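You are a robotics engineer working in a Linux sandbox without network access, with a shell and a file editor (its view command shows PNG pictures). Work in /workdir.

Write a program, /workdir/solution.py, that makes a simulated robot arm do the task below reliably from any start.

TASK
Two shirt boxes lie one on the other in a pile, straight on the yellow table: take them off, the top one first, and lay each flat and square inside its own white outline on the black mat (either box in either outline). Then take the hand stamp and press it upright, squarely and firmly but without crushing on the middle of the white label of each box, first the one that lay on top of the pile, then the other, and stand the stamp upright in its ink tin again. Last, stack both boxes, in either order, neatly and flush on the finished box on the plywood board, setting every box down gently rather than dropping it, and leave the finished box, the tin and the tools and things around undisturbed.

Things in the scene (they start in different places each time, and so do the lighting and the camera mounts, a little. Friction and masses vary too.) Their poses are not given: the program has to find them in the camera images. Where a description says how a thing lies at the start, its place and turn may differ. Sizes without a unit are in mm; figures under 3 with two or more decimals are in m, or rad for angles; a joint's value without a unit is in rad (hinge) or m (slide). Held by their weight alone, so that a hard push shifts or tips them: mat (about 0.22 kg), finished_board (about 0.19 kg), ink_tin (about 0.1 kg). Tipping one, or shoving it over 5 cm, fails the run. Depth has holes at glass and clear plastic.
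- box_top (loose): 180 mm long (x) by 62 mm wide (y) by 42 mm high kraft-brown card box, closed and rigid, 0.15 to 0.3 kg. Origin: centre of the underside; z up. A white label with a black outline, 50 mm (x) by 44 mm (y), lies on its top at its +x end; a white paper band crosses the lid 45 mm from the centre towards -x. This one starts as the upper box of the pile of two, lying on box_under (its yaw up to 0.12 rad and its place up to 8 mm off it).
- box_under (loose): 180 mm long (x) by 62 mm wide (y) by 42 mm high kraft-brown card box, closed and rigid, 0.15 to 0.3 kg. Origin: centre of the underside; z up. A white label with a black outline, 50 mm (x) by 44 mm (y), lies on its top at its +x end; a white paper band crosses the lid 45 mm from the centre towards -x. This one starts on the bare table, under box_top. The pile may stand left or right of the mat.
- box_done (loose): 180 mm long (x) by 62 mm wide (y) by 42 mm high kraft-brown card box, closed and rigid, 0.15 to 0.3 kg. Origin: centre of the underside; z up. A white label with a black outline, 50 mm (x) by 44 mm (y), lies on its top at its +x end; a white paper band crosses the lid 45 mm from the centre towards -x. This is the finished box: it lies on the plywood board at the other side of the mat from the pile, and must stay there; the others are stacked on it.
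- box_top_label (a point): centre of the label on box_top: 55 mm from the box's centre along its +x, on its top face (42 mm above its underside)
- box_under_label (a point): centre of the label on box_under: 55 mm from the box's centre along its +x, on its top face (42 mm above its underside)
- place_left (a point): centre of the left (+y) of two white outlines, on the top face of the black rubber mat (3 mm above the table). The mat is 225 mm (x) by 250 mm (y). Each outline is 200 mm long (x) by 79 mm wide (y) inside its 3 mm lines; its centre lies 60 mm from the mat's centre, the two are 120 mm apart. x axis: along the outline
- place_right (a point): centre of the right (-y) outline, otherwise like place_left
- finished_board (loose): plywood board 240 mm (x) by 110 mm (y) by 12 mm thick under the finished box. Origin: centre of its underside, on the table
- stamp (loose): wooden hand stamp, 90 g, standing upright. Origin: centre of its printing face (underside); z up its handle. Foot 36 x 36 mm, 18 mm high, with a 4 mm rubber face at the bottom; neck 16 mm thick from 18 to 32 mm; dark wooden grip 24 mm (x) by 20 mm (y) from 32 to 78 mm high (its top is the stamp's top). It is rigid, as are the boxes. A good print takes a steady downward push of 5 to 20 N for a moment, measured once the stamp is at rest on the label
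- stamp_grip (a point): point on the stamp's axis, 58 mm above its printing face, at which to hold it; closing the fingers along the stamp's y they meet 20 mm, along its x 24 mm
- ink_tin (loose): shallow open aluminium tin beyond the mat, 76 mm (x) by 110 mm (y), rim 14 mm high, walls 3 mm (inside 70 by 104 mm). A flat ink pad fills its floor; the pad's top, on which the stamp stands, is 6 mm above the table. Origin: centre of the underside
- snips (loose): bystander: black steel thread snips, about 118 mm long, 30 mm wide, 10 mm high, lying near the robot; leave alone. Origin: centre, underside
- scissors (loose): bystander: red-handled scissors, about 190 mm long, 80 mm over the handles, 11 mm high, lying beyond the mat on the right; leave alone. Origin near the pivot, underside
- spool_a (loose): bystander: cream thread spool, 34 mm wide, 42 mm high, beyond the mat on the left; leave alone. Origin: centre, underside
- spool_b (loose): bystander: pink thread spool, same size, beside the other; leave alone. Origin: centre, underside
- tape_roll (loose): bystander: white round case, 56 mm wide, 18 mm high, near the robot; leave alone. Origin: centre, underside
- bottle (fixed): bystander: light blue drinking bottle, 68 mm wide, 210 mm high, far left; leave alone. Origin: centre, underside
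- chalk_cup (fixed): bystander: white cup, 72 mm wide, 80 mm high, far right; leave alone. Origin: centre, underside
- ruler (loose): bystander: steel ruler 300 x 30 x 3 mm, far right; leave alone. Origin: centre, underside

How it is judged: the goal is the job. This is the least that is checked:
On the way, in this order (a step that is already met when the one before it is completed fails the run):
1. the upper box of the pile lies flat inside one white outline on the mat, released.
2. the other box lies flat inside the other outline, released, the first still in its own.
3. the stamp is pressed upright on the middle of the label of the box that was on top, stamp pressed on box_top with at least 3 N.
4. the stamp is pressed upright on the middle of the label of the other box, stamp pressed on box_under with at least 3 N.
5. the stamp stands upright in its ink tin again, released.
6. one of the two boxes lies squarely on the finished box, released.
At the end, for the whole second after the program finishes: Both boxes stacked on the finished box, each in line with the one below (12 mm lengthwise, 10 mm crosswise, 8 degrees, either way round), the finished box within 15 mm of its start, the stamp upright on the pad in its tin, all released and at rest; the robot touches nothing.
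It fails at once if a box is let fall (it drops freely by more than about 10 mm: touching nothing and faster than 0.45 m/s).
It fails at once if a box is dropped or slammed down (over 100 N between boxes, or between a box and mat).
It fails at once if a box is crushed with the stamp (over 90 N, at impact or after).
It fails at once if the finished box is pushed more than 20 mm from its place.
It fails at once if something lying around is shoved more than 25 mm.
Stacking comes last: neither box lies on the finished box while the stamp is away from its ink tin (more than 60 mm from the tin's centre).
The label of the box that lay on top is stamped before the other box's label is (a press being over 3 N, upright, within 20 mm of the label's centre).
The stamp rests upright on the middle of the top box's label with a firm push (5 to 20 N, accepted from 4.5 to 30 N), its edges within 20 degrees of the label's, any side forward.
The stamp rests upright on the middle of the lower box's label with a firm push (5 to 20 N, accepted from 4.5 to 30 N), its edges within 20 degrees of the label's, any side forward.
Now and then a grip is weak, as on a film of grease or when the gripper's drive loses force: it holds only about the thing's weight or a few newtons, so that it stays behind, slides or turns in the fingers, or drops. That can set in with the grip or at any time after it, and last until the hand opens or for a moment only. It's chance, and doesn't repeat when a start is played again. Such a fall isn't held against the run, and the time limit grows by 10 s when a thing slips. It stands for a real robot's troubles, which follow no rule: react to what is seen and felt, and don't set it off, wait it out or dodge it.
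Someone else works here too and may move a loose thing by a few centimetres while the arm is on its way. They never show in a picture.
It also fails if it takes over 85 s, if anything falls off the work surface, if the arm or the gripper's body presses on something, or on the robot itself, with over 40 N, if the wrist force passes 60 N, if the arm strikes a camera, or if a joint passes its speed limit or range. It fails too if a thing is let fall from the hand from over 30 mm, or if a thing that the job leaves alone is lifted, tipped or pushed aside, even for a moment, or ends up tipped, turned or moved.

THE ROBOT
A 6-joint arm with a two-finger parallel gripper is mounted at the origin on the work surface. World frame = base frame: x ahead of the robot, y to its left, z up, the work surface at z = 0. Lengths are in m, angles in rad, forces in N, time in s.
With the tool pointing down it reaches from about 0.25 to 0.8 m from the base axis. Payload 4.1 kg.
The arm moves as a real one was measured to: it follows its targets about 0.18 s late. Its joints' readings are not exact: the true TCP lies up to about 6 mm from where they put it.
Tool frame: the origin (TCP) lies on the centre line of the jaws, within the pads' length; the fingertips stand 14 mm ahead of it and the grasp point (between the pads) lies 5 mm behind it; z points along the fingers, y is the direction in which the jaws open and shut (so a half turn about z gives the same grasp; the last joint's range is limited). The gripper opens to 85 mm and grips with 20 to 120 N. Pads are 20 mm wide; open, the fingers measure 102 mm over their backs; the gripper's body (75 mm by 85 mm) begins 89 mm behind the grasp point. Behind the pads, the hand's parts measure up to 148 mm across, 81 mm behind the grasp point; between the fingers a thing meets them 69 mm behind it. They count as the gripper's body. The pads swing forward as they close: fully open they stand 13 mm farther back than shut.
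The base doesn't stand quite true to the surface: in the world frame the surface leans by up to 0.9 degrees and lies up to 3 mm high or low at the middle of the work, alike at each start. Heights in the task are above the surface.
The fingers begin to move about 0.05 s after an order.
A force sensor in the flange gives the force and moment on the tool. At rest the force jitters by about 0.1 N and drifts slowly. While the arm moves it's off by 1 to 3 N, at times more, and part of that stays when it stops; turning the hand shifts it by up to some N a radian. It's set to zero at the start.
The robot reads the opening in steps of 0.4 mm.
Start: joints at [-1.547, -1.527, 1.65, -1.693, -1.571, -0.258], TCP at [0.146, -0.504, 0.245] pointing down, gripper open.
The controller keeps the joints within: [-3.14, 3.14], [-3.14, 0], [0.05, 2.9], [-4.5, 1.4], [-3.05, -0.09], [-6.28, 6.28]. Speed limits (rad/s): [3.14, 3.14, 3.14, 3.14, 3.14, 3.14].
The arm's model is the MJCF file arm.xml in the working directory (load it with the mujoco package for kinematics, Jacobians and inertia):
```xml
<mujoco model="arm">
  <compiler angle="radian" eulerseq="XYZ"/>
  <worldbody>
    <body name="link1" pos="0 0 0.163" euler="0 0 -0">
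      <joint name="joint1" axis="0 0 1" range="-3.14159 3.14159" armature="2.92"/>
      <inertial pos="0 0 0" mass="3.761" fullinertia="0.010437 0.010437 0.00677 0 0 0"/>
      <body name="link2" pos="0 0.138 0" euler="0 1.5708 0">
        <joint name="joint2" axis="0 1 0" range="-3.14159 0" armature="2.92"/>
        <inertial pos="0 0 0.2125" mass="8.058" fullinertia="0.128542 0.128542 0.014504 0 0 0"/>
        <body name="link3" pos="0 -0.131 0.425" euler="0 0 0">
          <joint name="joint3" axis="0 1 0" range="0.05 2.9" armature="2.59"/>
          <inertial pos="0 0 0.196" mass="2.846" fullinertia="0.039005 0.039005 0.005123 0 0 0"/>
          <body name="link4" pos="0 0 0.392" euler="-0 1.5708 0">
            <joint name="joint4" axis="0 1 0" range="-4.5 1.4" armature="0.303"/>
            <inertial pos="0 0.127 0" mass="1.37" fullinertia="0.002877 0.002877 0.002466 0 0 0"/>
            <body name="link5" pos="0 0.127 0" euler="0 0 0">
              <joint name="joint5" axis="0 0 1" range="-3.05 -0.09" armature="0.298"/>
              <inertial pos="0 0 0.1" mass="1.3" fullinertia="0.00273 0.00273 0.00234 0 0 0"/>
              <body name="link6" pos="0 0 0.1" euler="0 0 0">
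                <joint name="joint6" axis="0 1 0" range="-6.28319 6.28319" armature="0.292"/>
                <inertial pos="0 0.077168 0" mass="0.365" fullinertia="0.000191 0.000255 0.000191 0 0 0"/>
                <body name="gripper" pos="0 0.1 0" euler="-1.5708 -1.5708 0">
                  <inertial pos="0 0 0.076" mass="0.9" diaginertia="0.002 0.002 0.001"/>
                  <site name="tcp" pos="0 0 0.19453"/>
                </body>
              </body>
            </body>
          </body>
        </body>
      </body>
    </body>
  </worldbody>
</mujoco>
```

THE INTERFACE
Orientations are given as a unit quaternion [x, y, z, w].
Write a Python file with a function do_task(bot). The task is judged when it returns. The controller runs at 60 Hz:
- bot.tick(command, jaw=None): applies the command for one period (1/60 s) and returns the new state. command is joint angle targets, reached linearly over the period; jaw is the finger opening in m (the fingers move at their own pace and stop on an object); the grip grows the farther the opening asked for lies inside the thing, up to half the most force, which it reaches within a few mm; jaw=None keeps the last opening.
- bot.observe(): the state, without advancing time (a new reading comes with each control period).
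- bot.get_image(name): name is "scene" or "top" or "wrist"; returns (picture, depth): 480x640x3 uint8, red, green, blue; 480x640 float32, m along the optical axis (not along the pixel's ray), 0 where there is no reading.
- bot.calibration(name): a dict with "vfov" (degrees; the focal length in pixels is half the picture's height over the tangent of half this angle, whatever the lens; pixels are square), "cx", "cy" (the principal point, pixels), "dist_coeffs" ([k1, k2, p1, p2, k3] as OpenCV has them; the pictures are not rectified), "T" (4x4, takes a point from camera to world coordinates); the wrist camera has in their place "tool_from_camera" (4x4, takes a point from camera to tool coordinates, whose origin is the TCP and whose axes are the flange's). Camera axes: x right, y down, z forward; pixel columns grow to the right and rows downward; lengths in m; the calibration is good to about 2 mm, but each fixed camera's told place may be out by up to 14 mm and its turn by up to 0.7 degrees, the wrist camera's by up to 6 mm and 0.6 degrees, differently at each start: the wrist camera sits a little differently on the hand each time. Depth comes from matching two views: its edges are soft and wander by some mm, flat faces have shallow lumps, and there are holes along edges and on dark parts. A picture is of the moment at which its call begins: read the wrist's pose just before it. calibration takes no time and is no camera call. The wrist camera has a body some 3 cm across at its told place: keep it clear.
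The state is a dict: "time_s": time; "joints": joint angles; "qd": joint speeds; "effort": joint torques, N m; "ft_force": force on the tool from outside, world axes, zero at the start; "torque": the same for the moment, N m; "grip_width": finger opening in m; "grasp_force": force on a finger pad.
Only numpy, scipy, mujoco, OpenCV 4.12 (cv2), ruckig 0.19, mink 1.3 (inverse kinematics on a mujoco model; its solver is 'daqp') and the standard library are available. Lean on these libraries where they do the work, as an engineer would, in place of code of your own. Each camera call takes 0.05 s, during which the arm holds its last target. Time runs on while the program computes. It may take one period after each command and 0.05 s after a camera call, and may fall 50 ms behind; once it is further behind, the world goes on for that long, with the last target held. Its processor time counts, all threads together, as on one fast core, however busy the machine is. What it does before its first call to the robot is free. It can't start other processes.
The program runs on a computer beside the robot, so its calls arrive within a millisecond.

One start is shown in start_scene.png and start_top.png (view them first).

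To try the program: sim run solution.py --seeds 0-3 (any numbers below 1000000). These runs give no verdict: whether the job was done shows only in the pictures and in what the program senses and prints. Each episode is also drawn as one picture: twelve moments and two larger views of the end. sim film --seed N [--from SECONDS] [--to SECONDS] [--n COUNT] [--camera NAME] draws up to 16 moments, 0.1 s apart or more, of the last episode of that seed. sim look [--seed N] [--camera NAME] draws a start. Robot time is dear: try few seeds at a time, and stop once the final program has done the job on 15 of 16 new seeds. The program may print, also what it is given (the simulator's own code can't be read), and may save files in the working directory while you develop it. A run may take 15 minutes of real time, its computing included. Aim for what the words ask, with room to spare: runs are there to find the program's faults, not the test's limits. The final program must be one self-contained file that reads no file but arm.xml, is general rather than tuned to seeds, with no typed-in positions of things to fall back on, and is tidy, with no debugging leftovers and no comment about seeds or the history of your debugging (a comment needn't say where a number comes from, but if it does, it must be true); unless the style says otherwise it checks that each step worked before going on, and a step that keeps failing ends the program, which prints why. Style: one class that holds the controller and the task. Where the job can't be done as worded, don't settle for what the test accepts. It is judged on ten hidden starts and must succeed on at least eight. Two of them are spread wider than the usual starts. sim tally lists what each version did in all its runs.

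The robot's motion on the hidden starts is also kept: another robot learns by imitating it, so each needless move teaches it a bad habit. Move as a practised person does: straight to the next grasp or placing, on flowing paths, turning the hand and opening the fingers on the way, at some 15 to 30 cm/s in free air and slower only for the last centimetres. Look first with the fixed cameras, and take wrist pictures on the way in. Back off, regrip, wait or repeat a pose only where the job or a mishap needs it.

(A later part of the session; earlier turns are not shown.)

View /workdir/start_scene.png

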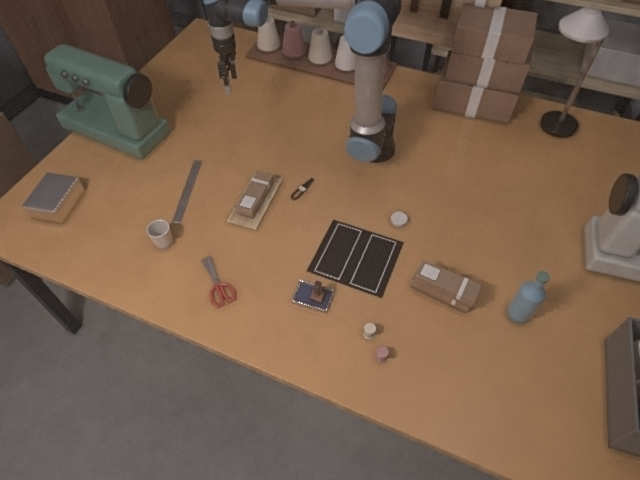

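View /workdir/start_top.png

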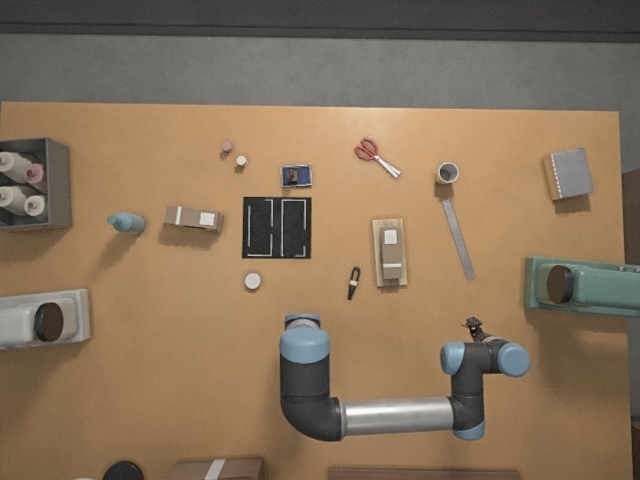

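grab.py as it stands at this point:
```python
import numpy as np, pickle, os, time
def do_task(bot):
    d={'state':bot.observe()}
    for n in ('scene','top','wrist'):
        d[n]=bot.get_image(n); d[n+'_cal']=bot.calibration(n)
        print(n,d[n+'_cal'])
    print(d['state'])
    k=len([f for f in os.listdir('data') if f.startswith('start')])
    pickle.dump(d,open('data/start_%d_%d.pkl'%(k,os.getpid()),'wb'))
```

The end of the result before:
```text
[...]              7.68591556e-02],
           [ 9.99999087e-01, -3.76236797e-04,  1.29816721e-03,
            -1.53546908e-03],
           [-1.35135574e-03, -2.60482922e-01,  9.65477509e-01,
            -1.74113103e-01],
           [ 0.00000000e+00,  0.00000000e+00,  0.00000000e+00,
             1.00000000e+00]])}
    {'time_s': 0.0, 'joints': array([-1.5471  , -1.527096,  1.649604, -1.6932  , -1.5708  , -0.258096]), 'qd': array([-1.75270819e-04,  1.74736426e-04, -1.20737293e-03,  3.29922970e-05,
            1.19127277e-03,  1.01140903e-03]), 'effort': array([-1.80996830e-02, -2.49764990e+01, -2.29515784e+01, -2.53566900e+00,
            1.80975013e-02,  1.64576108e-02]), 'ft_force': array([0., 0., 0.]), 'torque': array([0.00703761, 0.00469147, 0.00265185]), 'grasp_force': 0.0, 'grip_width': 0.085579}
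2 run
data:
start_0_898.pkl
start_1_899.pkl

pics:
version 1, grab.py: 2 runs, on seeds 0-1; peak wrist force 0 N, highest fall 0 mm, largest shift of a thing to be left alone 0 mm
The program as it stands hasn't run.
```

```bash
cd /workdir; for s in 1 2 3 4 5 6 7 8; do sim look --seed $s --camera top; done; ls pics
```

```text
picture: /workdir/pics/look_1.png
picture: /workdir/pics/look_2.png
picture: /workdir/pics/look_3.png
picture: /workdir/pics/look_4.png
picture: /workdir/pics/look_5.png
picture: /workdir/pics/look_6.png
picture: /workdir/pics/look_7.png
picture: /workdir/pics/look_8.png
look_1.png
look_2.png
look_3.png
look_4.png
look_5.png
look_6.png
look_7.png
look_8.png
```

```bash
cd /workdir; cat > mont.py <<'E'
import cv2,numpy as np
ims=[cv2.imread(f'pics/look_{i}.png') for i in range(1,9)]
print(ims[0].shape)
ims=[cv2.resize(i,(640,480)) for i in ims]
cv2.imwrite('pics/m.png',np.vstack([np.hstack([i[90:400] for i in ims[k:k+2]]) for k in (0,2,4,6)]))
import pickle,glob
d=pickle.load(open(sorted(glob.glob('data/start*'))[0],'rb'))
o=[]
for n in ('scene','top','wrist'):
    im,dp=d[n]; v=dp[dp>0]; lo,hi=np.percentile(v,[2,80])
    c=cv2.applyColorMap(np.clip((dp-lo)/(hi-lo)*255,0,255).astype('u1'),cv2.COLORMAP_JET); c[dp==0]=0
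    o.append(np.hstack([im[...,::-1],c]))
cv2.imwrite('pics/d.png',np.vstack(o))
E
python mont.py
```

View /workdir/pics/m.png

View /workdir/pics/d.png

```text
(480, 640, 3)
```

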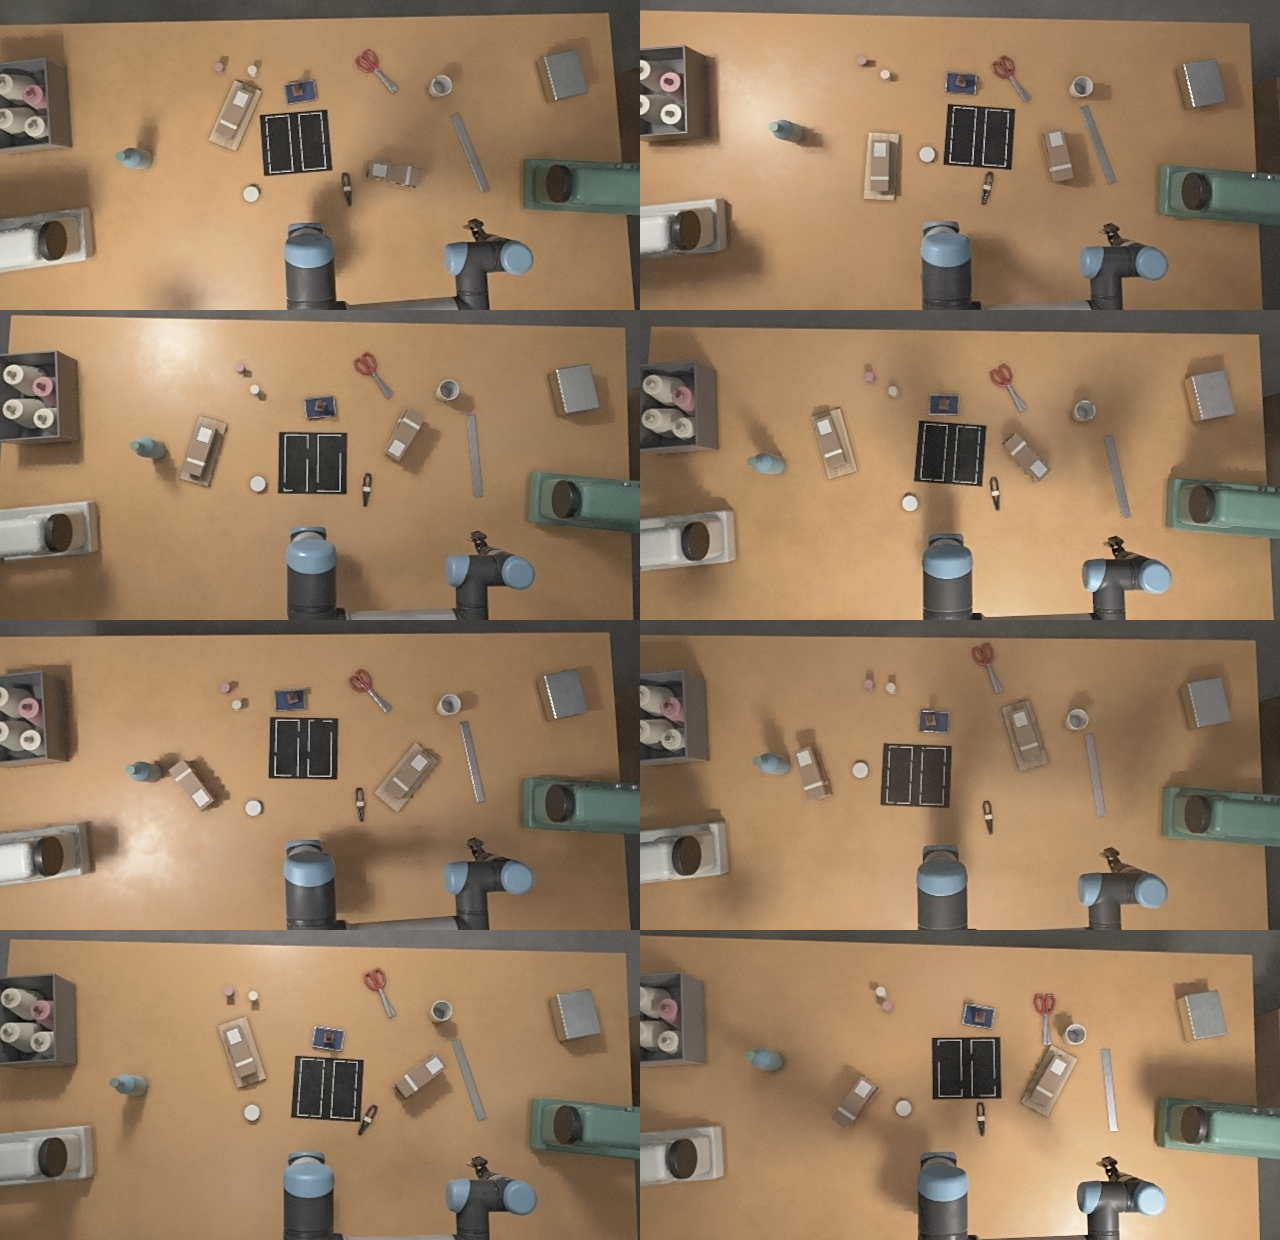

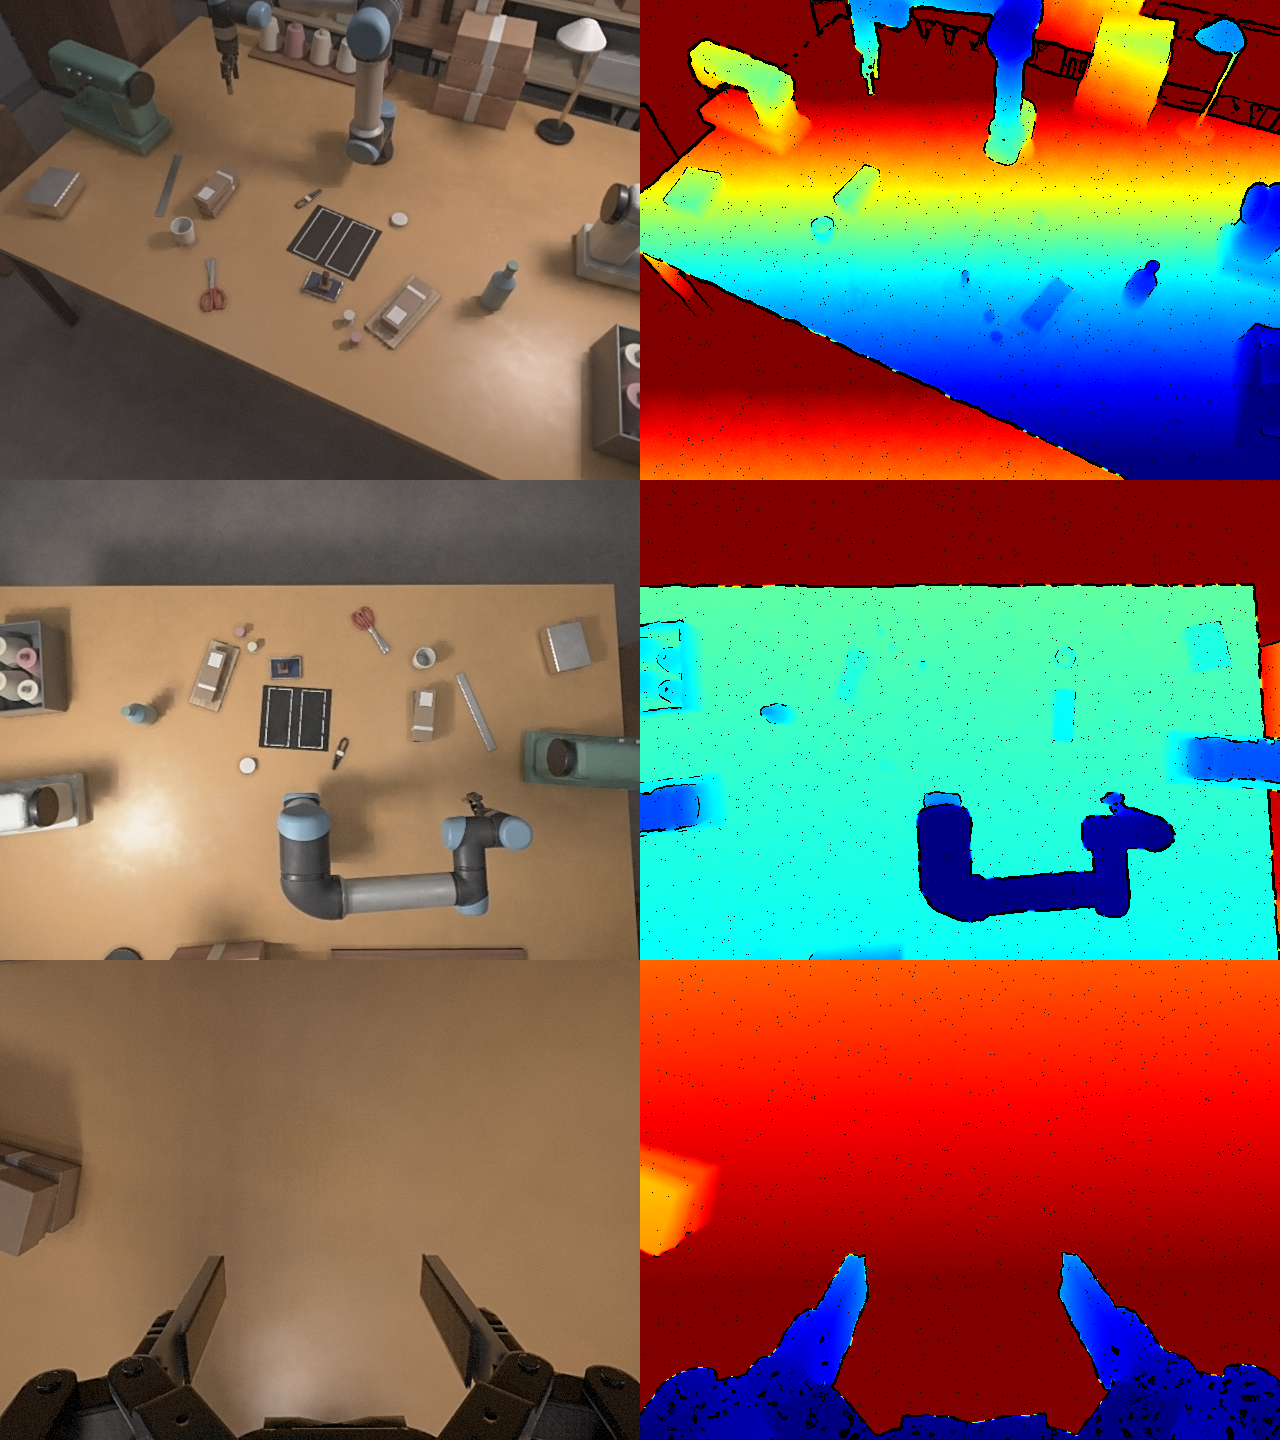

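```bash
cd /workdir; sed -i '/print/d' grab.py; sim run grab.py --seeds 2-11 | grep -v peaks; ls data; cat > a1.py <<'E'
import pickle,glob,cv2,numpy as np
fs=sorted(glob.glob('data/start*'),key=lambda f:int(f.split('_')[1]))
o=[];o2=[]
for f in fs:
    d=pickle.load(open(f,'rb'))
    im,dp=d['wrist']
    print(f,d['wrist_cal']['tool_from_camera'][:3,3].round(4),d['state']['grip_width'],d['state']['joints'])
    o.append(im[270:480,140:520,::-1])
    c=cv2.applyColorMap(np.clip((dp-.1)/.12*255,0,255).astype('u1'),cv2.COLORMAP_JET); c[dp==0]=0
    o2.append(c[270:480,140:520])
cv2.imwrite('pics/f.png',np.vstack([np.hstack(o[k:k+4]) for k in (0,4,8)]+[np.hstack(o2[k:k+4]) for k in (0,4,8)]))
E
python a1.py
```

View /workdir/pics/f.png

```text
seed 2: ran (1.45 s)
seed 3: ran (1.45 s)
seed 4: ran (1.45 s)
seed 5: ran (1.45 s)
seed 6: ran (1.45 s)
seed 7: ran (1.45 s)
seed 8: ran (1.45 s)
seed 9: ran (1.45 s)
seed 10: ran (1.45 s)
seed 11: ran (1.45 s)
10 run
start_0_898.pkl
start_10_2600.pkl
start_11_2597.pkl
start_1_899.pkl
start_2_1560.pkl
start_3_1564.pkl
start_4_1558.pkl
start_5_1557.pkl
start_6_2077.pkl
start_7_2080.pkl
start_8_2083.pkl
start_9_2084.pkl
data/start_0_898.pkl [ 0.0769 -0.0015 -0.1741] 0.085579 [-1.5471   -1.527096  1.649604 -1.6932   -1.5708   -0.258108]
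data/start_1_899.pkl [ 0.0769 -0.0015 -0.1741] 0.085579 [-1.5471   -1.527096  1.649604 -1.6932   -1.5708   -0.258096]
data/start_2_1560.pkl [ 0.0769 -0.0015 -0.1741] 0.085579 [-1.5471   -1.527096  1.649604 -1.6932   -1.5708   -0.258096]
data/start_3_1564.pkl [ 0.0769 -0.0015 -0.1741] 0.085579 [-1.547088 -1.527096  1.649604 -1.6932   -1.5708   -0.258096]
data/start_4_1558.pkl [ 0.0769 -0.0015 -0.1741] 0.085579 [-1.5471   -1.527108  1.649604 -1.693212 -1.5708   -0.258108]
data/start_5_1557.pkl [ 0.0769 -0.0015 -0.1741] 0.085579 [-1.5471   -1.527096  1.649604 -1.6932   -1.570788 -0.258096]
data/start_6_2077.pkl [ 0.0769 -0.0015 -0.1741] 0.085579 [-1.5471   -1.527108  1.649604 -1.6932   -1.5708   -0.258096]
data/start_7_2080.pkl [ 0.0769 -0.0015 -0.1741] 0.085579 [-1.5471   -1.527096  1.649604 -1.693212 -1.5708   -0.258108]
data/start_8_2083.pkl [ 0.0769 -0.0015 -0.1741] 0.085579 [-1.5471   -1.527096  1.649592 -1.6932   -1.5708   -0.258096]
data/start_9_2084.pkl [ 0.0769 -0.0015 -0.1741] 0.085579 [-1.547088 -1.527108  1.649604 -1.693188 -1.5708   -0.258096]
data/start_10_2600.pkl [ 0.0769 -0.0015 -0.1741] 0.085579 [-1.547088 -1.527096  1.649592 -1.693212 -1.5708   -0.258096]
data/start_11_2597.pkl [ 0.0769 -0.0015 -0.1741] 0.085579 [-1.5471   -1.527096  1.649604 -1.6932   -1.5708   -0.258108]
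```

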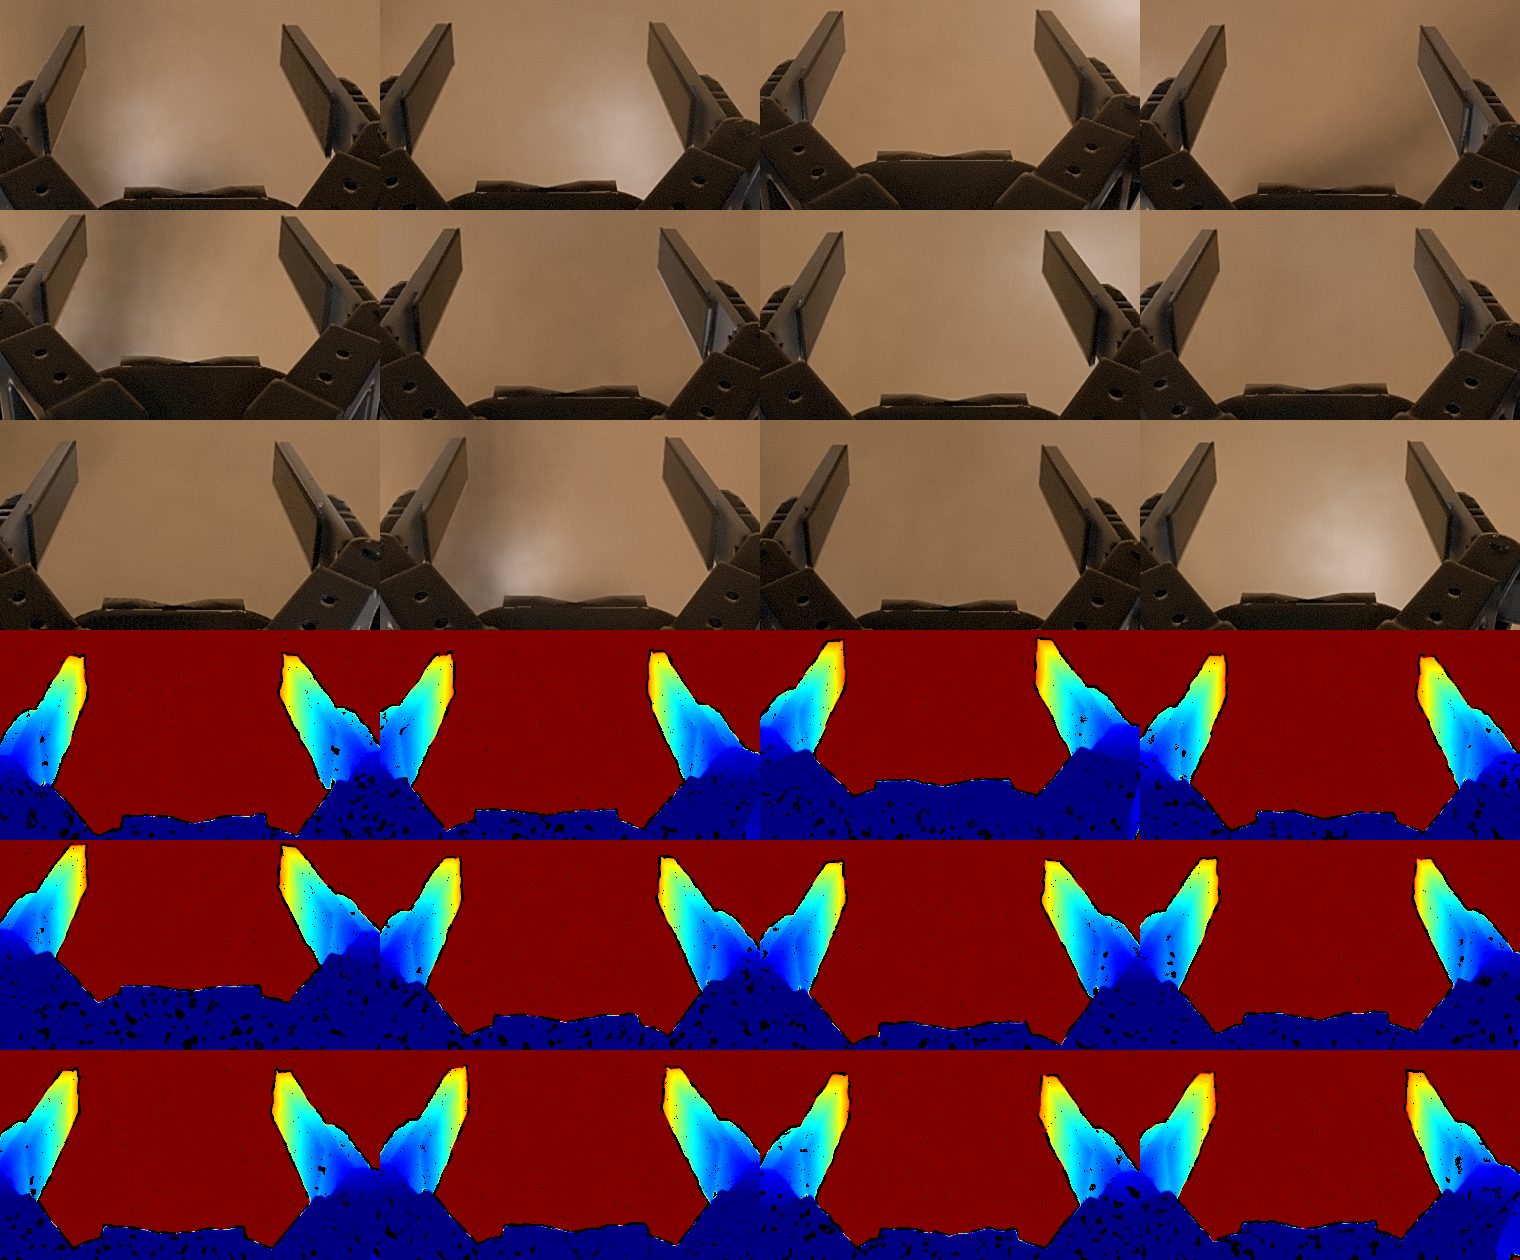

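```bash
cd /workdir; cat > a2.py <<'E'
import pickle,glob,cv2,numpy as np,mujoco
np.set_printoptions(precision=2,suppress=True,linewidth=200)
m=mujoco.MjModel.from_xml_path('arm.xml');dd=mujoco.MjData(m)
def fk(q):
    dd.qpos[:]=q;mujoco.mj_kinematics(m,dd);T=np.eye(4);T[:3,:3]=dd.site_xmat[0].reshape(3,3);T[:3,3]=dd.site_xpos[0];return T
def rays(c):
    f=240/np.tan(np.radians(c['vfov'])/2);K=np.array([[f,0,c['cx']],[0,f,c['cy']],[0,0,1]])
    u,v=np.meshgrid(np.arange(640.),np.arange(480.))
    p=cv2.undistortPoints(np.dstack([u,v]).reshape(-1,1,2),K,c['dist_coeffs']).reshape(480,640,2)
    return np.dstack([p,np.ones((480,640))])
def plane(P):
    k=np.abs(P[:,2])<.04
    for t in (.02,.01,.006,.004):
        A=np.c_[P[:,0]-.45,P[:,1],np.ones(len(P))]
        c=np.linalg.lstsq(A[k],P[k,2],rcond=None)[0];r=P[:,2]-A@c;k=np.abs(r)<t
    return c,r
if __name__=='__main__':
  fs=sorted(glob.glob('data/start*'),key=lambda f:int(f.split('_')[1]))
  o=[]
  for f in fs:
    d=pickle.load(open(f,'rb'))
    im,dp=d['wrist'];c=d['wrist_cal'];X=c['tool_from_camera'];R=rays(c)
    P=(R*dp[...,None])@X[:3,:3].T+X[:3,3]
    s=''
    for sg in(1,-1):
        k=(dp>0)&(dp<.22)&(P[...,1]*sg>0)&(P[...,2]>-.025)&(P[...,2]<-.005)
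        Q=P[k]*1e3
        k2=(dp>0)&(dp<.22)&(P[...,1]*sg>0)&(P[...,2]>-.025)
        s+=f' x{np.percentile(Q[:,0],[2,90])} y{np.percentile(Q[:,1]*sg,[20,98])} z{np.percentile(P[k2][:,2]*1e3,98):.1f}'
    T=fk(d['state']['joints']);W=P@T[:3,:3].T+T[:3,3]
    cw,r=plane(W[dp>0]);s+=f' wr {cw*1e3} sd {r[abs(r)<.006].std()*1e3:.2f}'
    for n in('top','scene'):
        im,dp=d[n];c=d[n+'_cal'];W=(rays(c)*dp[...,None])@c['T'][:3,:3].T+c['T'][:3,3]
        k=(dp>0)&(W[...,0]>.1)&(W[...,0]<.85)&(abs(W[...,1])<.7)
        cw,r=plane(W[k]);s+=f' {n} {cw*1e3} {r[abs(r)<.01].std()*1e3:.1f}'
        if len(o)<4:
            h=W[...,2]-(cw[0]*(W[...,0]-.45)+cw[1]*W[...,1]+cw[2])
            cc=cv2.applyColorMap(np.clip((h+.02)/.12*255,0,255).astype('u1'),cv2.COLORMAP_JET); cc[dp==0]=0
            sl=np.s_[110:330,100:520] if n=='top' else np.s_[150:370,140:560]
            o.append(cv2.resize(np.hstack([im[sl][...,::-1],cc[sl]]),None,fx=2,fy=2,interpolation=0))
    print(s)
  print(T)
  cv2.imwrite('pics/f.png',np.vstack(o))
E
python a2.py
```

View /workdir/pics/f.png

```text
 x[-28.16   5.61] y[44.58 63.18] z12.9 x[-23.67   5.36] y[40.5 57.5] z15.7 wr [4.63 7.51 7.03] sd 0.85 top [-4.78  7.09  1.79] 4.2 scene [-10.12  13.42   7.04] 3.6
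 x[-27.79   6.53] y[39.14 56.56] z16.5 x[-21.91   6.04] y[46.42 63.07] z15.1 wr [-0.56  5.7   3.55] sd 0.98 top [-5.92 14.54 -7.9 ] 4.2 scene [  0.68   9.43 -12.54] 3.6
 x[-20.23  10.31] y[43.02 55.08] z14.1 x[-17.68   9.94] y[42.17 52.35] z13.2 wr [-0.94  5.74 -1.71] sd 1.00 top [ -4.36   8.09 -12.76] 4.3 scene [-8.7   3.67 14.13] 3.6
 x[-36.01   4.03] y[44.04 62.21] z13.5 x[-26.14   4.74] y[41.35 59.68] z16.2 wr [-6.39  1.76 -1.34] sd 0.99 top [ 2.21  7.02 11.38] 4.2 scene [ -2.21  14.82 -13.42] 3.6
 x[-12.32  12.97] y[44.35 65.82] z13.3 x[-16.58  13.65] y[40.67 51.02] z16.2 wr [-3.    2.47 -1.02] sd 0.94 top [-2.87  5.9  -6.13] 4.2 scene [-6.33 -1.5   8.19] 3.6
 x[-23.64   9.19] y[43.03 55.51] z10.2 x[-27.06   9.37] y[42.29 61.11] z10.3 wr [1.42 6.65 6.58] sd 0.95 top [-4.75 -2.92  2.32] 4.2 scene [ 1.13  1.17 -7.67] 3.6
 x[-25.46   8.7 ] y[44.85 63.37] z12.6 x[-29.26   8.44] y[40.56 55.01] z13.4 wr [-0.01  6.76  8.06] sd 0.95 top [-0.9  -0.88  4.29] 4.2 scene [ 3.37  8.42 -0.23] 3.5
 x[-34.44   8.99] y[41.27 62.05] z18.7 x[-25.52   8.63] y[43.91 58.94] z19.2 wr [-5.82  7.95  5.14] sd 0.96 top [ 7.2   4.32 -5.29] 4.2 scene [-8.29  8.06  5.46] 3.4
 x[-38.07   7.29] y[40.97 55.42] z12.5 x[-24.97   7.8 ] y[44.03 62.1 ] z13.3 wr [-7.49  2.95  1.72] sd 0.99 top [-3.17  2.13  5.32] 4.2 scene [ 6.67 -3.09 -2.9 ] 3.5
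 x[-19.88   8.89] y[45.49 63.18] z15.7 x[-25.3    8.89] y[39.82 50.68] z18.1 wr [-2.19 -3.89 -1.32] sd 0.98 top [0.   3.9  3.59] 4.3 scene [ 1.63 13.71 -9.12] 3.6
 x[-26.75   4.11] y[44.83 54.87] z18.4 x[-27.78   4.32] y[40.32 52.11] z14.8 wr [-10.82   1.8   -3.54] sd 0.99 top [-9.1   3.56  6.26] 4.2 scene [-6.51  1.94  2.1 ] 3.5
 x[-26.08   5.57] y[39.27 53.59] z13.3 x[-29.19   5.45] y[46.04 66.76] z17.6 wr [2.59 4.16 1.04] sd 0.97 top [-3.81 14.42 -7.32] 4.3 scene [ 4.21 11.56 -4.55] 3.6
[[ 0.28 -0.96 -0.    0.15]
 [-0.96 -0.28  0.   -0.5 ]
 [-0.   -0.   -1.    0.25]
 [ 0.    0.    0.    1.  ]]
```

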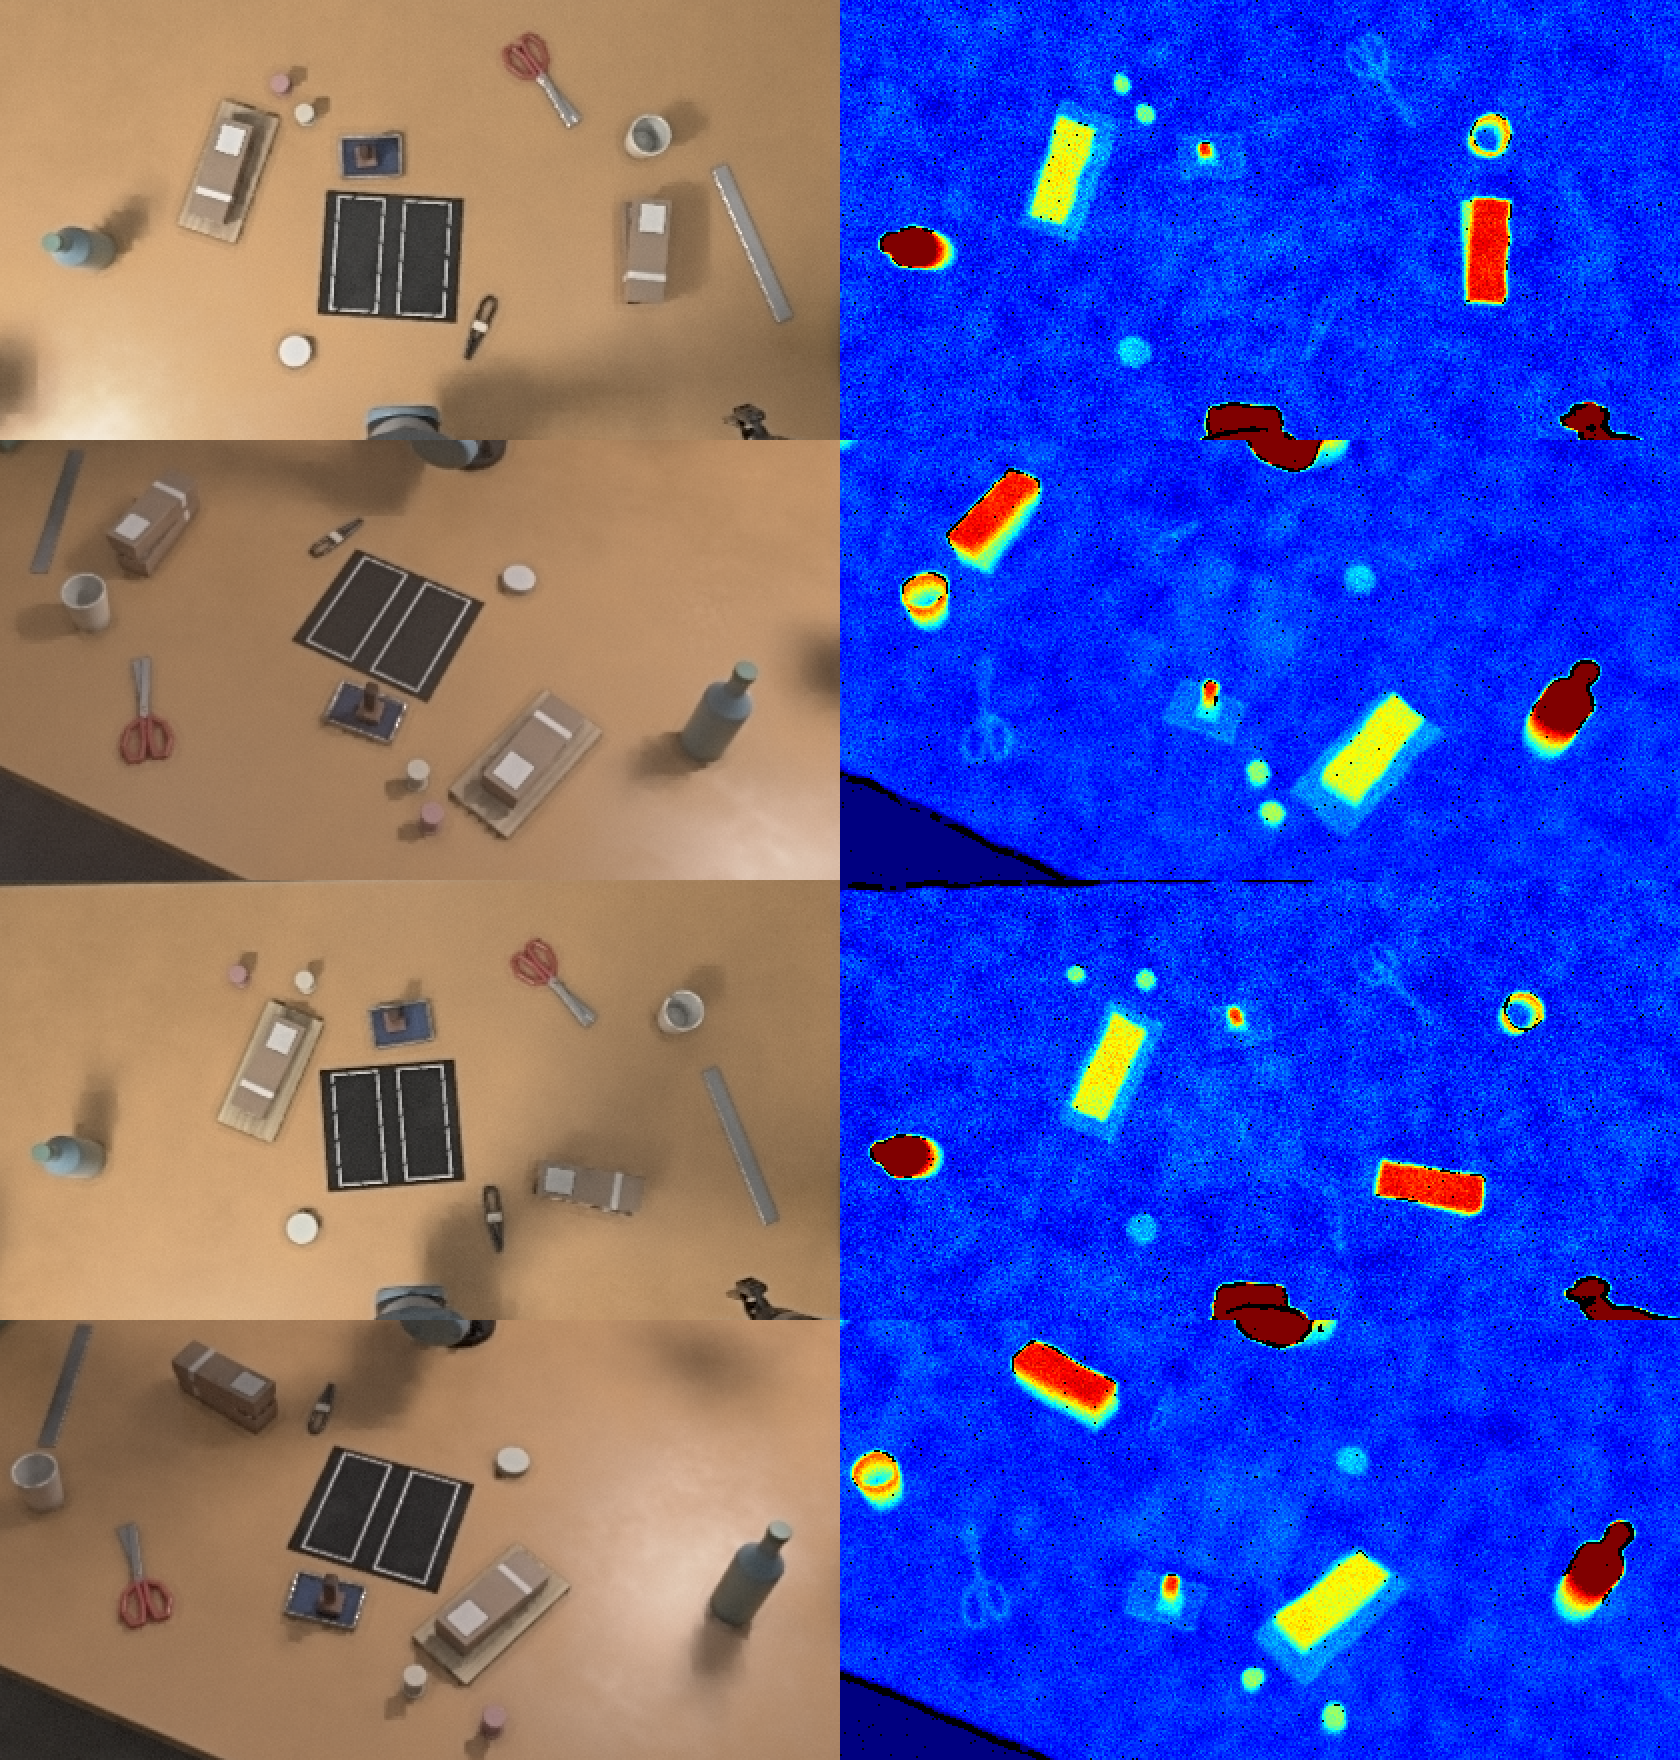

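```bash
cd /workdir; cat > explore.py <<'E'
import numpy as np, pickle, os, cv2, mujoco, mink, ruckig, time
m=mujoco.MjModel.from_xml_path('arm.xml');dd=mujoco.MjData(m)
def fk(q):
    dd.qpos[:]=q;mujoco.mj_kinematics(m,dd);T=np.eye(4);T[:3,:3]=dd.site_xmat[0].reshape(3,3);T[:3,3]=dd.site_xpos[0];return T
def rays(c):
    f=240/np.tan(np.radians(c['vfov'])/2);K=np.array([[f,0,c['cx']],[0,f,c['cy']],[0,0,1]])
    u,v=np.meshgrid(np.arange(640.),np.arange(480.))
    p=cv2.undistortPoints(np.dstack([u,v]).reshape(-1,1,2),K,c['dist_coeffs']).reshape(480,640,2)
    return np.dstack([p,np.ones((480,640))])
def plane(P):
    k=np.abs(P[:,2])<.04
    for t in (.02,.01,.006,.004):
        A=np.c_[P[:,0]-.45,P[:,1],np.ones(len(P))]
        c=np.linalg.lstsq(A[k],P[k,2],rcond=None)[0];r=P[:,2]-A@c;k=np.abs(r)<t
    return c
def blob(W,k):
    k=cv2.morphologyEx(k.astype('u1'),cv2.MORPH_CLOSE,np.ones((3,3)))
    n,l,st,_=cv2.connectedComponentsWithStats(k);i=1+st[1:,4].argmax()
    P=W[(l==i)&np.isfinite(W[...,2])];P=P[abs(P[:,2]-np.median(P[:,2]))<.01]
    (x,y),(a,b),an=cv2.minAreaRect(P[:,:2].astype('f4'));an=np.radians(an)+(np.pi/2 if b>a else 0)
    print('blob',x,y,a,b,an,np.median(P[:,2]));return np.array([x,y,np.median(P[:,2]),an])
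def do_task(bot):
    log=[];pics=[];cal={n:bot.calibration(n) for n in('top','scene','wrist')};R={n:rays(cal[n]) for n in cal}
    cfg=mink.Configuration(m);task=mink.FrameTask('tcp','site',1,1)
    S={'s':bot.observe()};cfg.update(S['s']['joints'])
    def pic(n):
        s=bot.observe();im,dp=bot.get_image(n);pics.append((n,s,im,dp));dp=np.where(dp>0,dp,np.nan)
        return im,dp,s
    def cloud(n,dp,s):
        T=cal[n]['T'] if n!='wrist' else fk(s['joints'])@cal[n]['tool_from_camera']
        return (R[n]*dp[...,None])@T[:3,:3].T+T[:3,3]
    pic('wrist');im,dp,s=pic('top');W=cloud('top',dp,s)
    ok=(W[...,0]>.2)&(W[...,0]<.85)&(abs(W[...,1])<.62);c=plane(W[ok][::5])
    W[...,2]-=c[0]*(W[...,0]-.45)+c[1]*W[...,1]+c[2];h=W[...,2]
    pile=blob(W,ok&(h>.07)&(h<.1));done=blob(W,ok&(h>.042)&(h<.066));mat=blob(W,ok&(h<.02)&(im.max(2)<80))
    i=im.astype(int);tin=blob(W,ok&(h<.02)&(i[...,2]>i[...,0]+15))
    T=fk(S['s']['joints']);cur=[np.r_[T[:3,3],np.arctan2(T[1,0],T[0,0])]]
    def send(p,jaw=None):
        c,s=np.cos(p[3]),np.sin(p[3]);T=np.array([[c,s,0,p[0]],[s,-c,0,p[1]],[0,0,-1,p[2]],[0,0,0,1]])
        task.set_target(mink.SE3.from_matrix(T))
        for _ in range(2):cfg.integrate_inplace(mink.solve_ik(cfg,[task],1,'daqp',1e-9,limits=[]),1)
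        S['s']=bot.tick(cfg.q,jaw);log.append((np.array(p),cfg.q,S['s']));cur[0]=np.array(p)
    def go(g,v=.25,every=0,jump=True,stop=None):
        o=ruckig.Ruckig(4,1/60);ip=ruckig.InputParameter(4);tr=ruckig.Trajectory(4)
        ip.current_position=list(cur[0]);ip.target_position=list(g);ip.max_velocity=[v,v,v,1.2];ip.max_acceleration=[.8,.8,.8,4];ip.max_jerk=[6,6,6,30]
        ip.synchronization=ruckig.Synchronization.Phase;o.calculate(ip,tr);t=0;k=0
        while t<tr.duration:
            t+=1/60;k+=1
            if every and k%every==0:
                send(tr.at_time(t+(.025 if jump else 0))[0]);pic('wrist');t+=.05*jump
            else: send(tr.at_time(t)[0])
            if stop and stop():return
    def wait(t,jaw=None):
        for _ in range(int(t*60)):send(cur[0],jaw)
    def near(a,p=np.pi):return cur[0][3]+(a-cur[0][3]+p/2)%p-p/2
    def look(z):
        im,dp,s=pic('wrist');W=cloud('wrist',dp,s);return blob(W,(abs(W[...,2]-z)<.015)&(dp>.1)&(W[...,2]<cur[0][2]-.02))
    go([*pile[:2],.19,near(pile[3])],every=15);wait(.5);b=look(.084)
    go([*b[:2],b[2]+.03,near(b[3])],every=10);wait(.4);pic('wrist')
    go([*b[:2],b[2]-.02,near(b[3])],v=.1);wait(.4);pic('wrist');wait(1,.05);pic('wrist')
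    go(cur[0]+[0,0,.05,0],v=.15);wait(.4);pic('wrist')
    a=near(mat[3]+np.pi/2);n=np.array([-np.sin(mat[3]+np.pi/2),np.cos(mat[3]+np.pi/2)]);n*=np.sign(n[1]*pile[1])
    go([*(mat[:2]-.06*n),.11,a],every=15,jump=False);wait(.4);pic('wrist')
    go(cur[0]-[0,0,.06,0],v=.15);wait(.4);pic('wrist');f0=S['s']['ft_force'][2]
    go(cur[0]-[0,0,.04,0],v=.012,stop=lambda:S['s']['ft_force'][2]-f0>4);wait(.8);pic('wrist');wait(.6,.085)
    go(cur[0]+[0,0,.15,0],every=15)
    go([*tin[:2],.17,near(tin[3]+np.pi/2)],every=15);wait(.4);im,dp,s=pic('wrist');W=cloud('wrist',dp,s)
    b=blob(W,(abs(W[...,2]-.084)<.015));go([*b[:2],b[2]+.03,near(b[3],np.pi/2)],every=10);wait(.4,.05);pic('wrist')
    go([*b[:2],b[2]-.015,cur[0][3]],v=.1);wait(.4);pic('wrist');wait(1,.01);pic('wrist');go(cur[0]+[0,0,.07,0]);wait(.4);pic('wrist')
    back=cur[0].copy();go([*(mat[:2]-.06*n+[.055,0]),back[2],near(a,np.pi/2)],every=15);wait(.4);pic('wrist');pic('top');pic('scene')
    go(cur[0]-[0,0,.02,0]);wait(.4);pic('wrist');f0=S['s']['ft_force'][2]
    go(cur[0]-[0,0,.03,0],v=.008,stop=lambda:S['s']['ft_force'][2]-f0>3);wait(1);pic('wrist');go(cur[0]+[0,0,.04,0])
    go([*done[:2],.18,near(done[3])],every=15);wait(.4);pic('wrist')
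    pickle.dump((cal,log,pics),open('data/explore.pkl','wb'))
E
sim run explore.py --seeds 0
```

```text
seed 0: stopped at 30.48 s: the program stopped with an error, or used up its computing time (30.48 s, 0.07 s of it while the program computed)
  peaks (forces smoothed over 0.04 s; joint_speed as a share of its limit): {'wrist_N': 21.35, 'joint_speed': 0.39}
  printed:
    Traceback (most recent call last):
      File "/workdir/explore.py", line 74, in do_task
        pickle.dump((cal,log,pics),open('data/explore.pkl','wb'))
        ~~~~~~~~~~~^^^^^^^^^^^^^^^^^^^^^^^^^^^^^^^^^^^^^^^^^^^^^^
    OSError: [Errno 27] File too large
    blob 0.4612272381782532 -0.411976158618927 0.06135967746376991 0.17598429322242737 3.0217611903386423 0.08468711313518641
    blob 0.6143131852149963 0.3290269374847412 0.06639105826616287 0.1775098443031311 2.843121404422198 0.05346439587681766
    blob 0.4639766812324524 0.035123780369758606 0.24583129584789276 0.22051799297332764 1.4926205645761657 0.0026711700954210466
    blob 0.6458582878112793 0.0393548309803009 0.028723441064357758 0.049316804856061935 3.0705166125211045 0.0028973463178465354
    blob 0.4492606520652771 -0.41635608673095703 0.06363393366336823 0.18515878915786743 3.021649603888968 0.08659749956388674
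    blob 0.6336486339569092 0.0794086903333664 0.0232184287160635 0.023387903347611427 1.6541003219429546 0.08798724405019481
seed 0 drawn, picture: /workdir/pics/film_13_0.png
1 run
```

```bash
cd /workdir; ls -la data/explore.pkl; df -h . | tail -1; rm data/explore.pkl
python - <<'E'
s=open('explore.py').read()
s=s.replace("    pickle.dump((cal,log,pics),open('data/explore.pkl','wb'))","""    os.makedirs('data/ex',exist_ok=True);pickle.dump((cal,log),open('data/ex/log.pkl','wb'))
    for i,(n,s,im,dp) in enumerate(pics):pickle.dump((n,s,im,(dp*1e4).clip(0,65000).astype('u2')),open('data/ex/p%03d.pkl'%i,'wb'))""")
open('explore.py','w').write(s)
E
sim run explore.py --seeds 0 | head -5; ls data/ex | wc -l
```

View /workdir/pics/film_13_0.png

```text
-rw-r--r-- 1 agent agent 67108864 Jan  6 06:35 data/explore.pkl
/dev/vda        252G  2.0G   80G   3% /
seed 0: stopped at 13.81 s: the force at the wrist passed 60 N (13.81 s, 0.05 s of it while the program computed)
  peaks (forces smoothed over 0.04 s; joint_speed as a share of its limit): {'wrist_N': 60.09, 'joint_speed': 0.17}
  printed:
    blob 0.4638384282588959 -0.41312217712402344 0.06256504356861115 0.17735891044139862 3.0464044851695817 0.08389230369691648
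    blob 0.6169101595878601 0.32960349321365356 0.070516437292099 0.1811225265264511 2.8105870301232994 0.05301191313250524
0
ls: cannot access 'data/ex': No such file or directory
```

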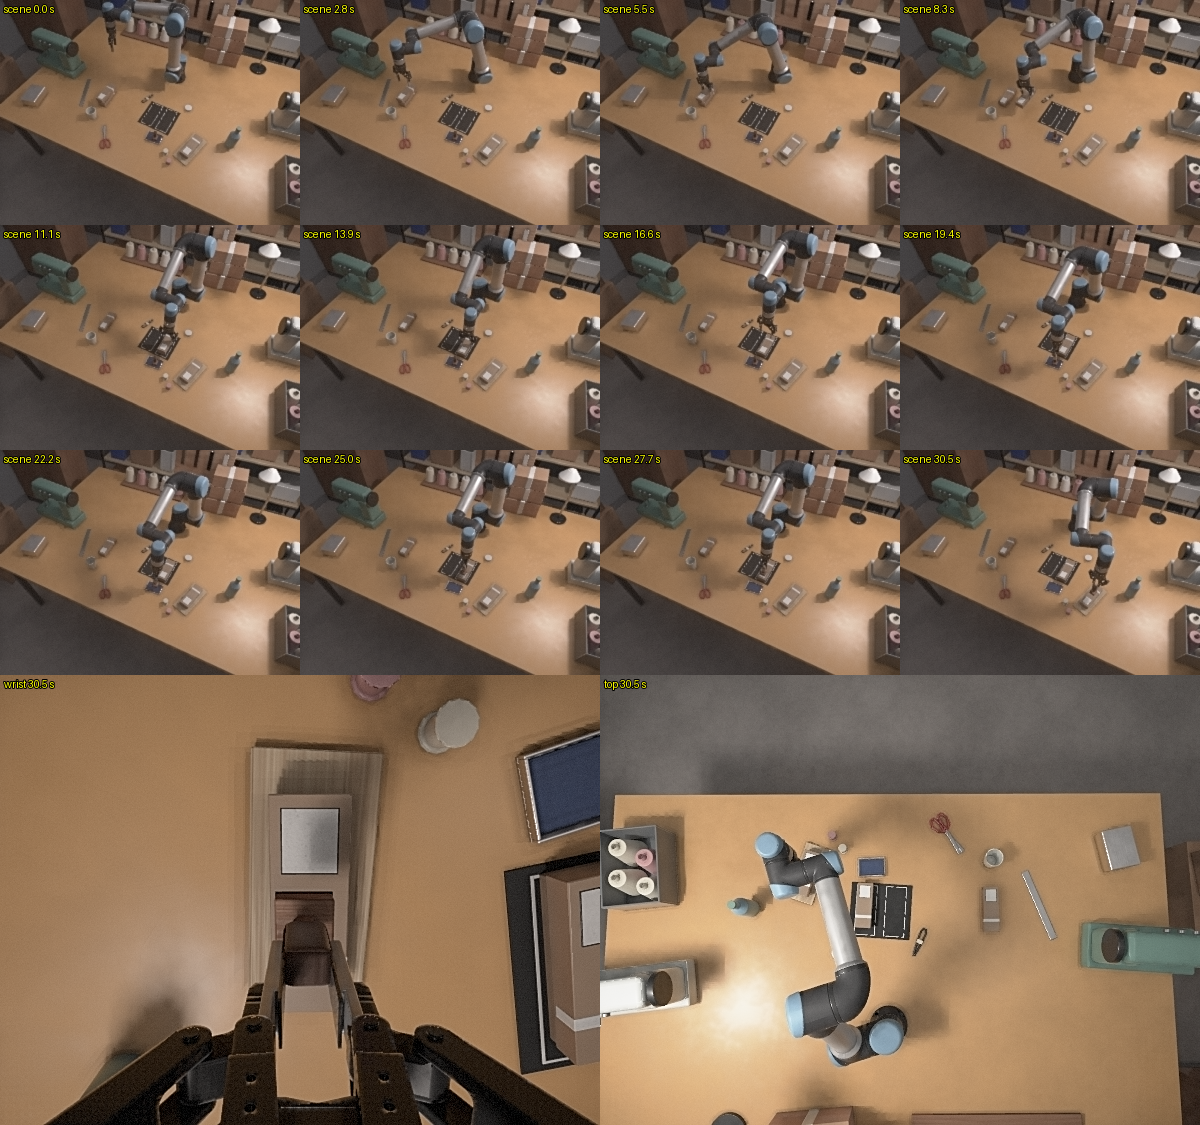

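```bash
cd /workdir; python - <<'E'
s=open('explore.py').read()
s=s[:s.index("    os.makedirs('data/ex'")]
s=s.replace("pics.append((n,s,im,dp));","pics.append(0);pickle.dump((n,s,im,(dp*1e4).clip(0,65000).astype('u2')),open('data/ex/p%03d.pkl'%len(pics),'wb'));")
s=s.replace("log.append((np.array(p),cfg.q,S['s']))","pickle.dump((np.array(p),cfg.q,S['s']),lf);lf.flush()")
s=s.replace("    cfg=mink","    os.makedirs('data/ex',exist_ok=True);lf=open('data/ex/log.pkl','wb');pickle.dump(cal,lf)\n    cfg=mink")
s=s.replace("v=.012,stop=lambda:S['s']['ft_force'][2]-f0>4);","v=.012,stop=lambda:S['s']['ft_force'][2]-f0>3);cur[0][2]=fk(S['s']['joints'])[2,3];")
s=s.replace("v=.008,stop=lambda:S['s']['ft_force'][2]-f0>3);wait(1);","v=.008,stop=lambda:S['s']['ft_force'][2]-f0>2);cur[0][2]=fk(S['s']['joints'])[2,3];wait(.8);cur[0][2]-=.0003;wait(.8);cur[0][2]-=.0003;wait(.8);")
open('explore.py','w').write(s)
E
sim run explore.py --seeds 0 | head -2; ls data/ex | wc -l
cat > a3.py <<'E'
from a2 import *
f=open('data/ex/log.pkl','rb');cal=pickle.load(f);L=[]
while 1:
    try:L.append(pickle.load(f))
    except EOFError:break
t=np.array([l[2]['time_s'] for l in L]);c=np.array([l[0] for l in L]);p=np.array([fk(l[2]['joints'])[:3,3] for l in L]);F=np.array([l[2]['ft_force'] for l in L])
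w=np.array([l[2]['grip_width'] for l in L]);g=np.array([l[2]['grasp_force'] for l in L])
if __name__=='__main__':
  try:
    import matplotlib;matplotlib.use('Agg');import matplotlib.pyplot as P
    fig,a=P.subplots(5,1,figsize=(18,14),sharex=True)
    a[0].plot(t,c[:,2],t,p[:,2]);a[1].plot(t[1:],np.linalg.norm(np.diff(p,axis=0),axis=1)/np.diff(t));a[2].plot(t,F);a[3].plot(t,w);a[4].plot(t,g);P.tight_layout();P.savefig('pics/f.png')
  except ImportError: print('no mpl')
E
python a3.py
```

```text
seed 0: ran (33.24 s, 0.14 s of it while the program computed)
  peaks (forces smoothed over 0.04 s; joint_speed as a share of its limit): {'wrist_N': 25.96, 'joint_speed': 0.39}
60
no mpl
```

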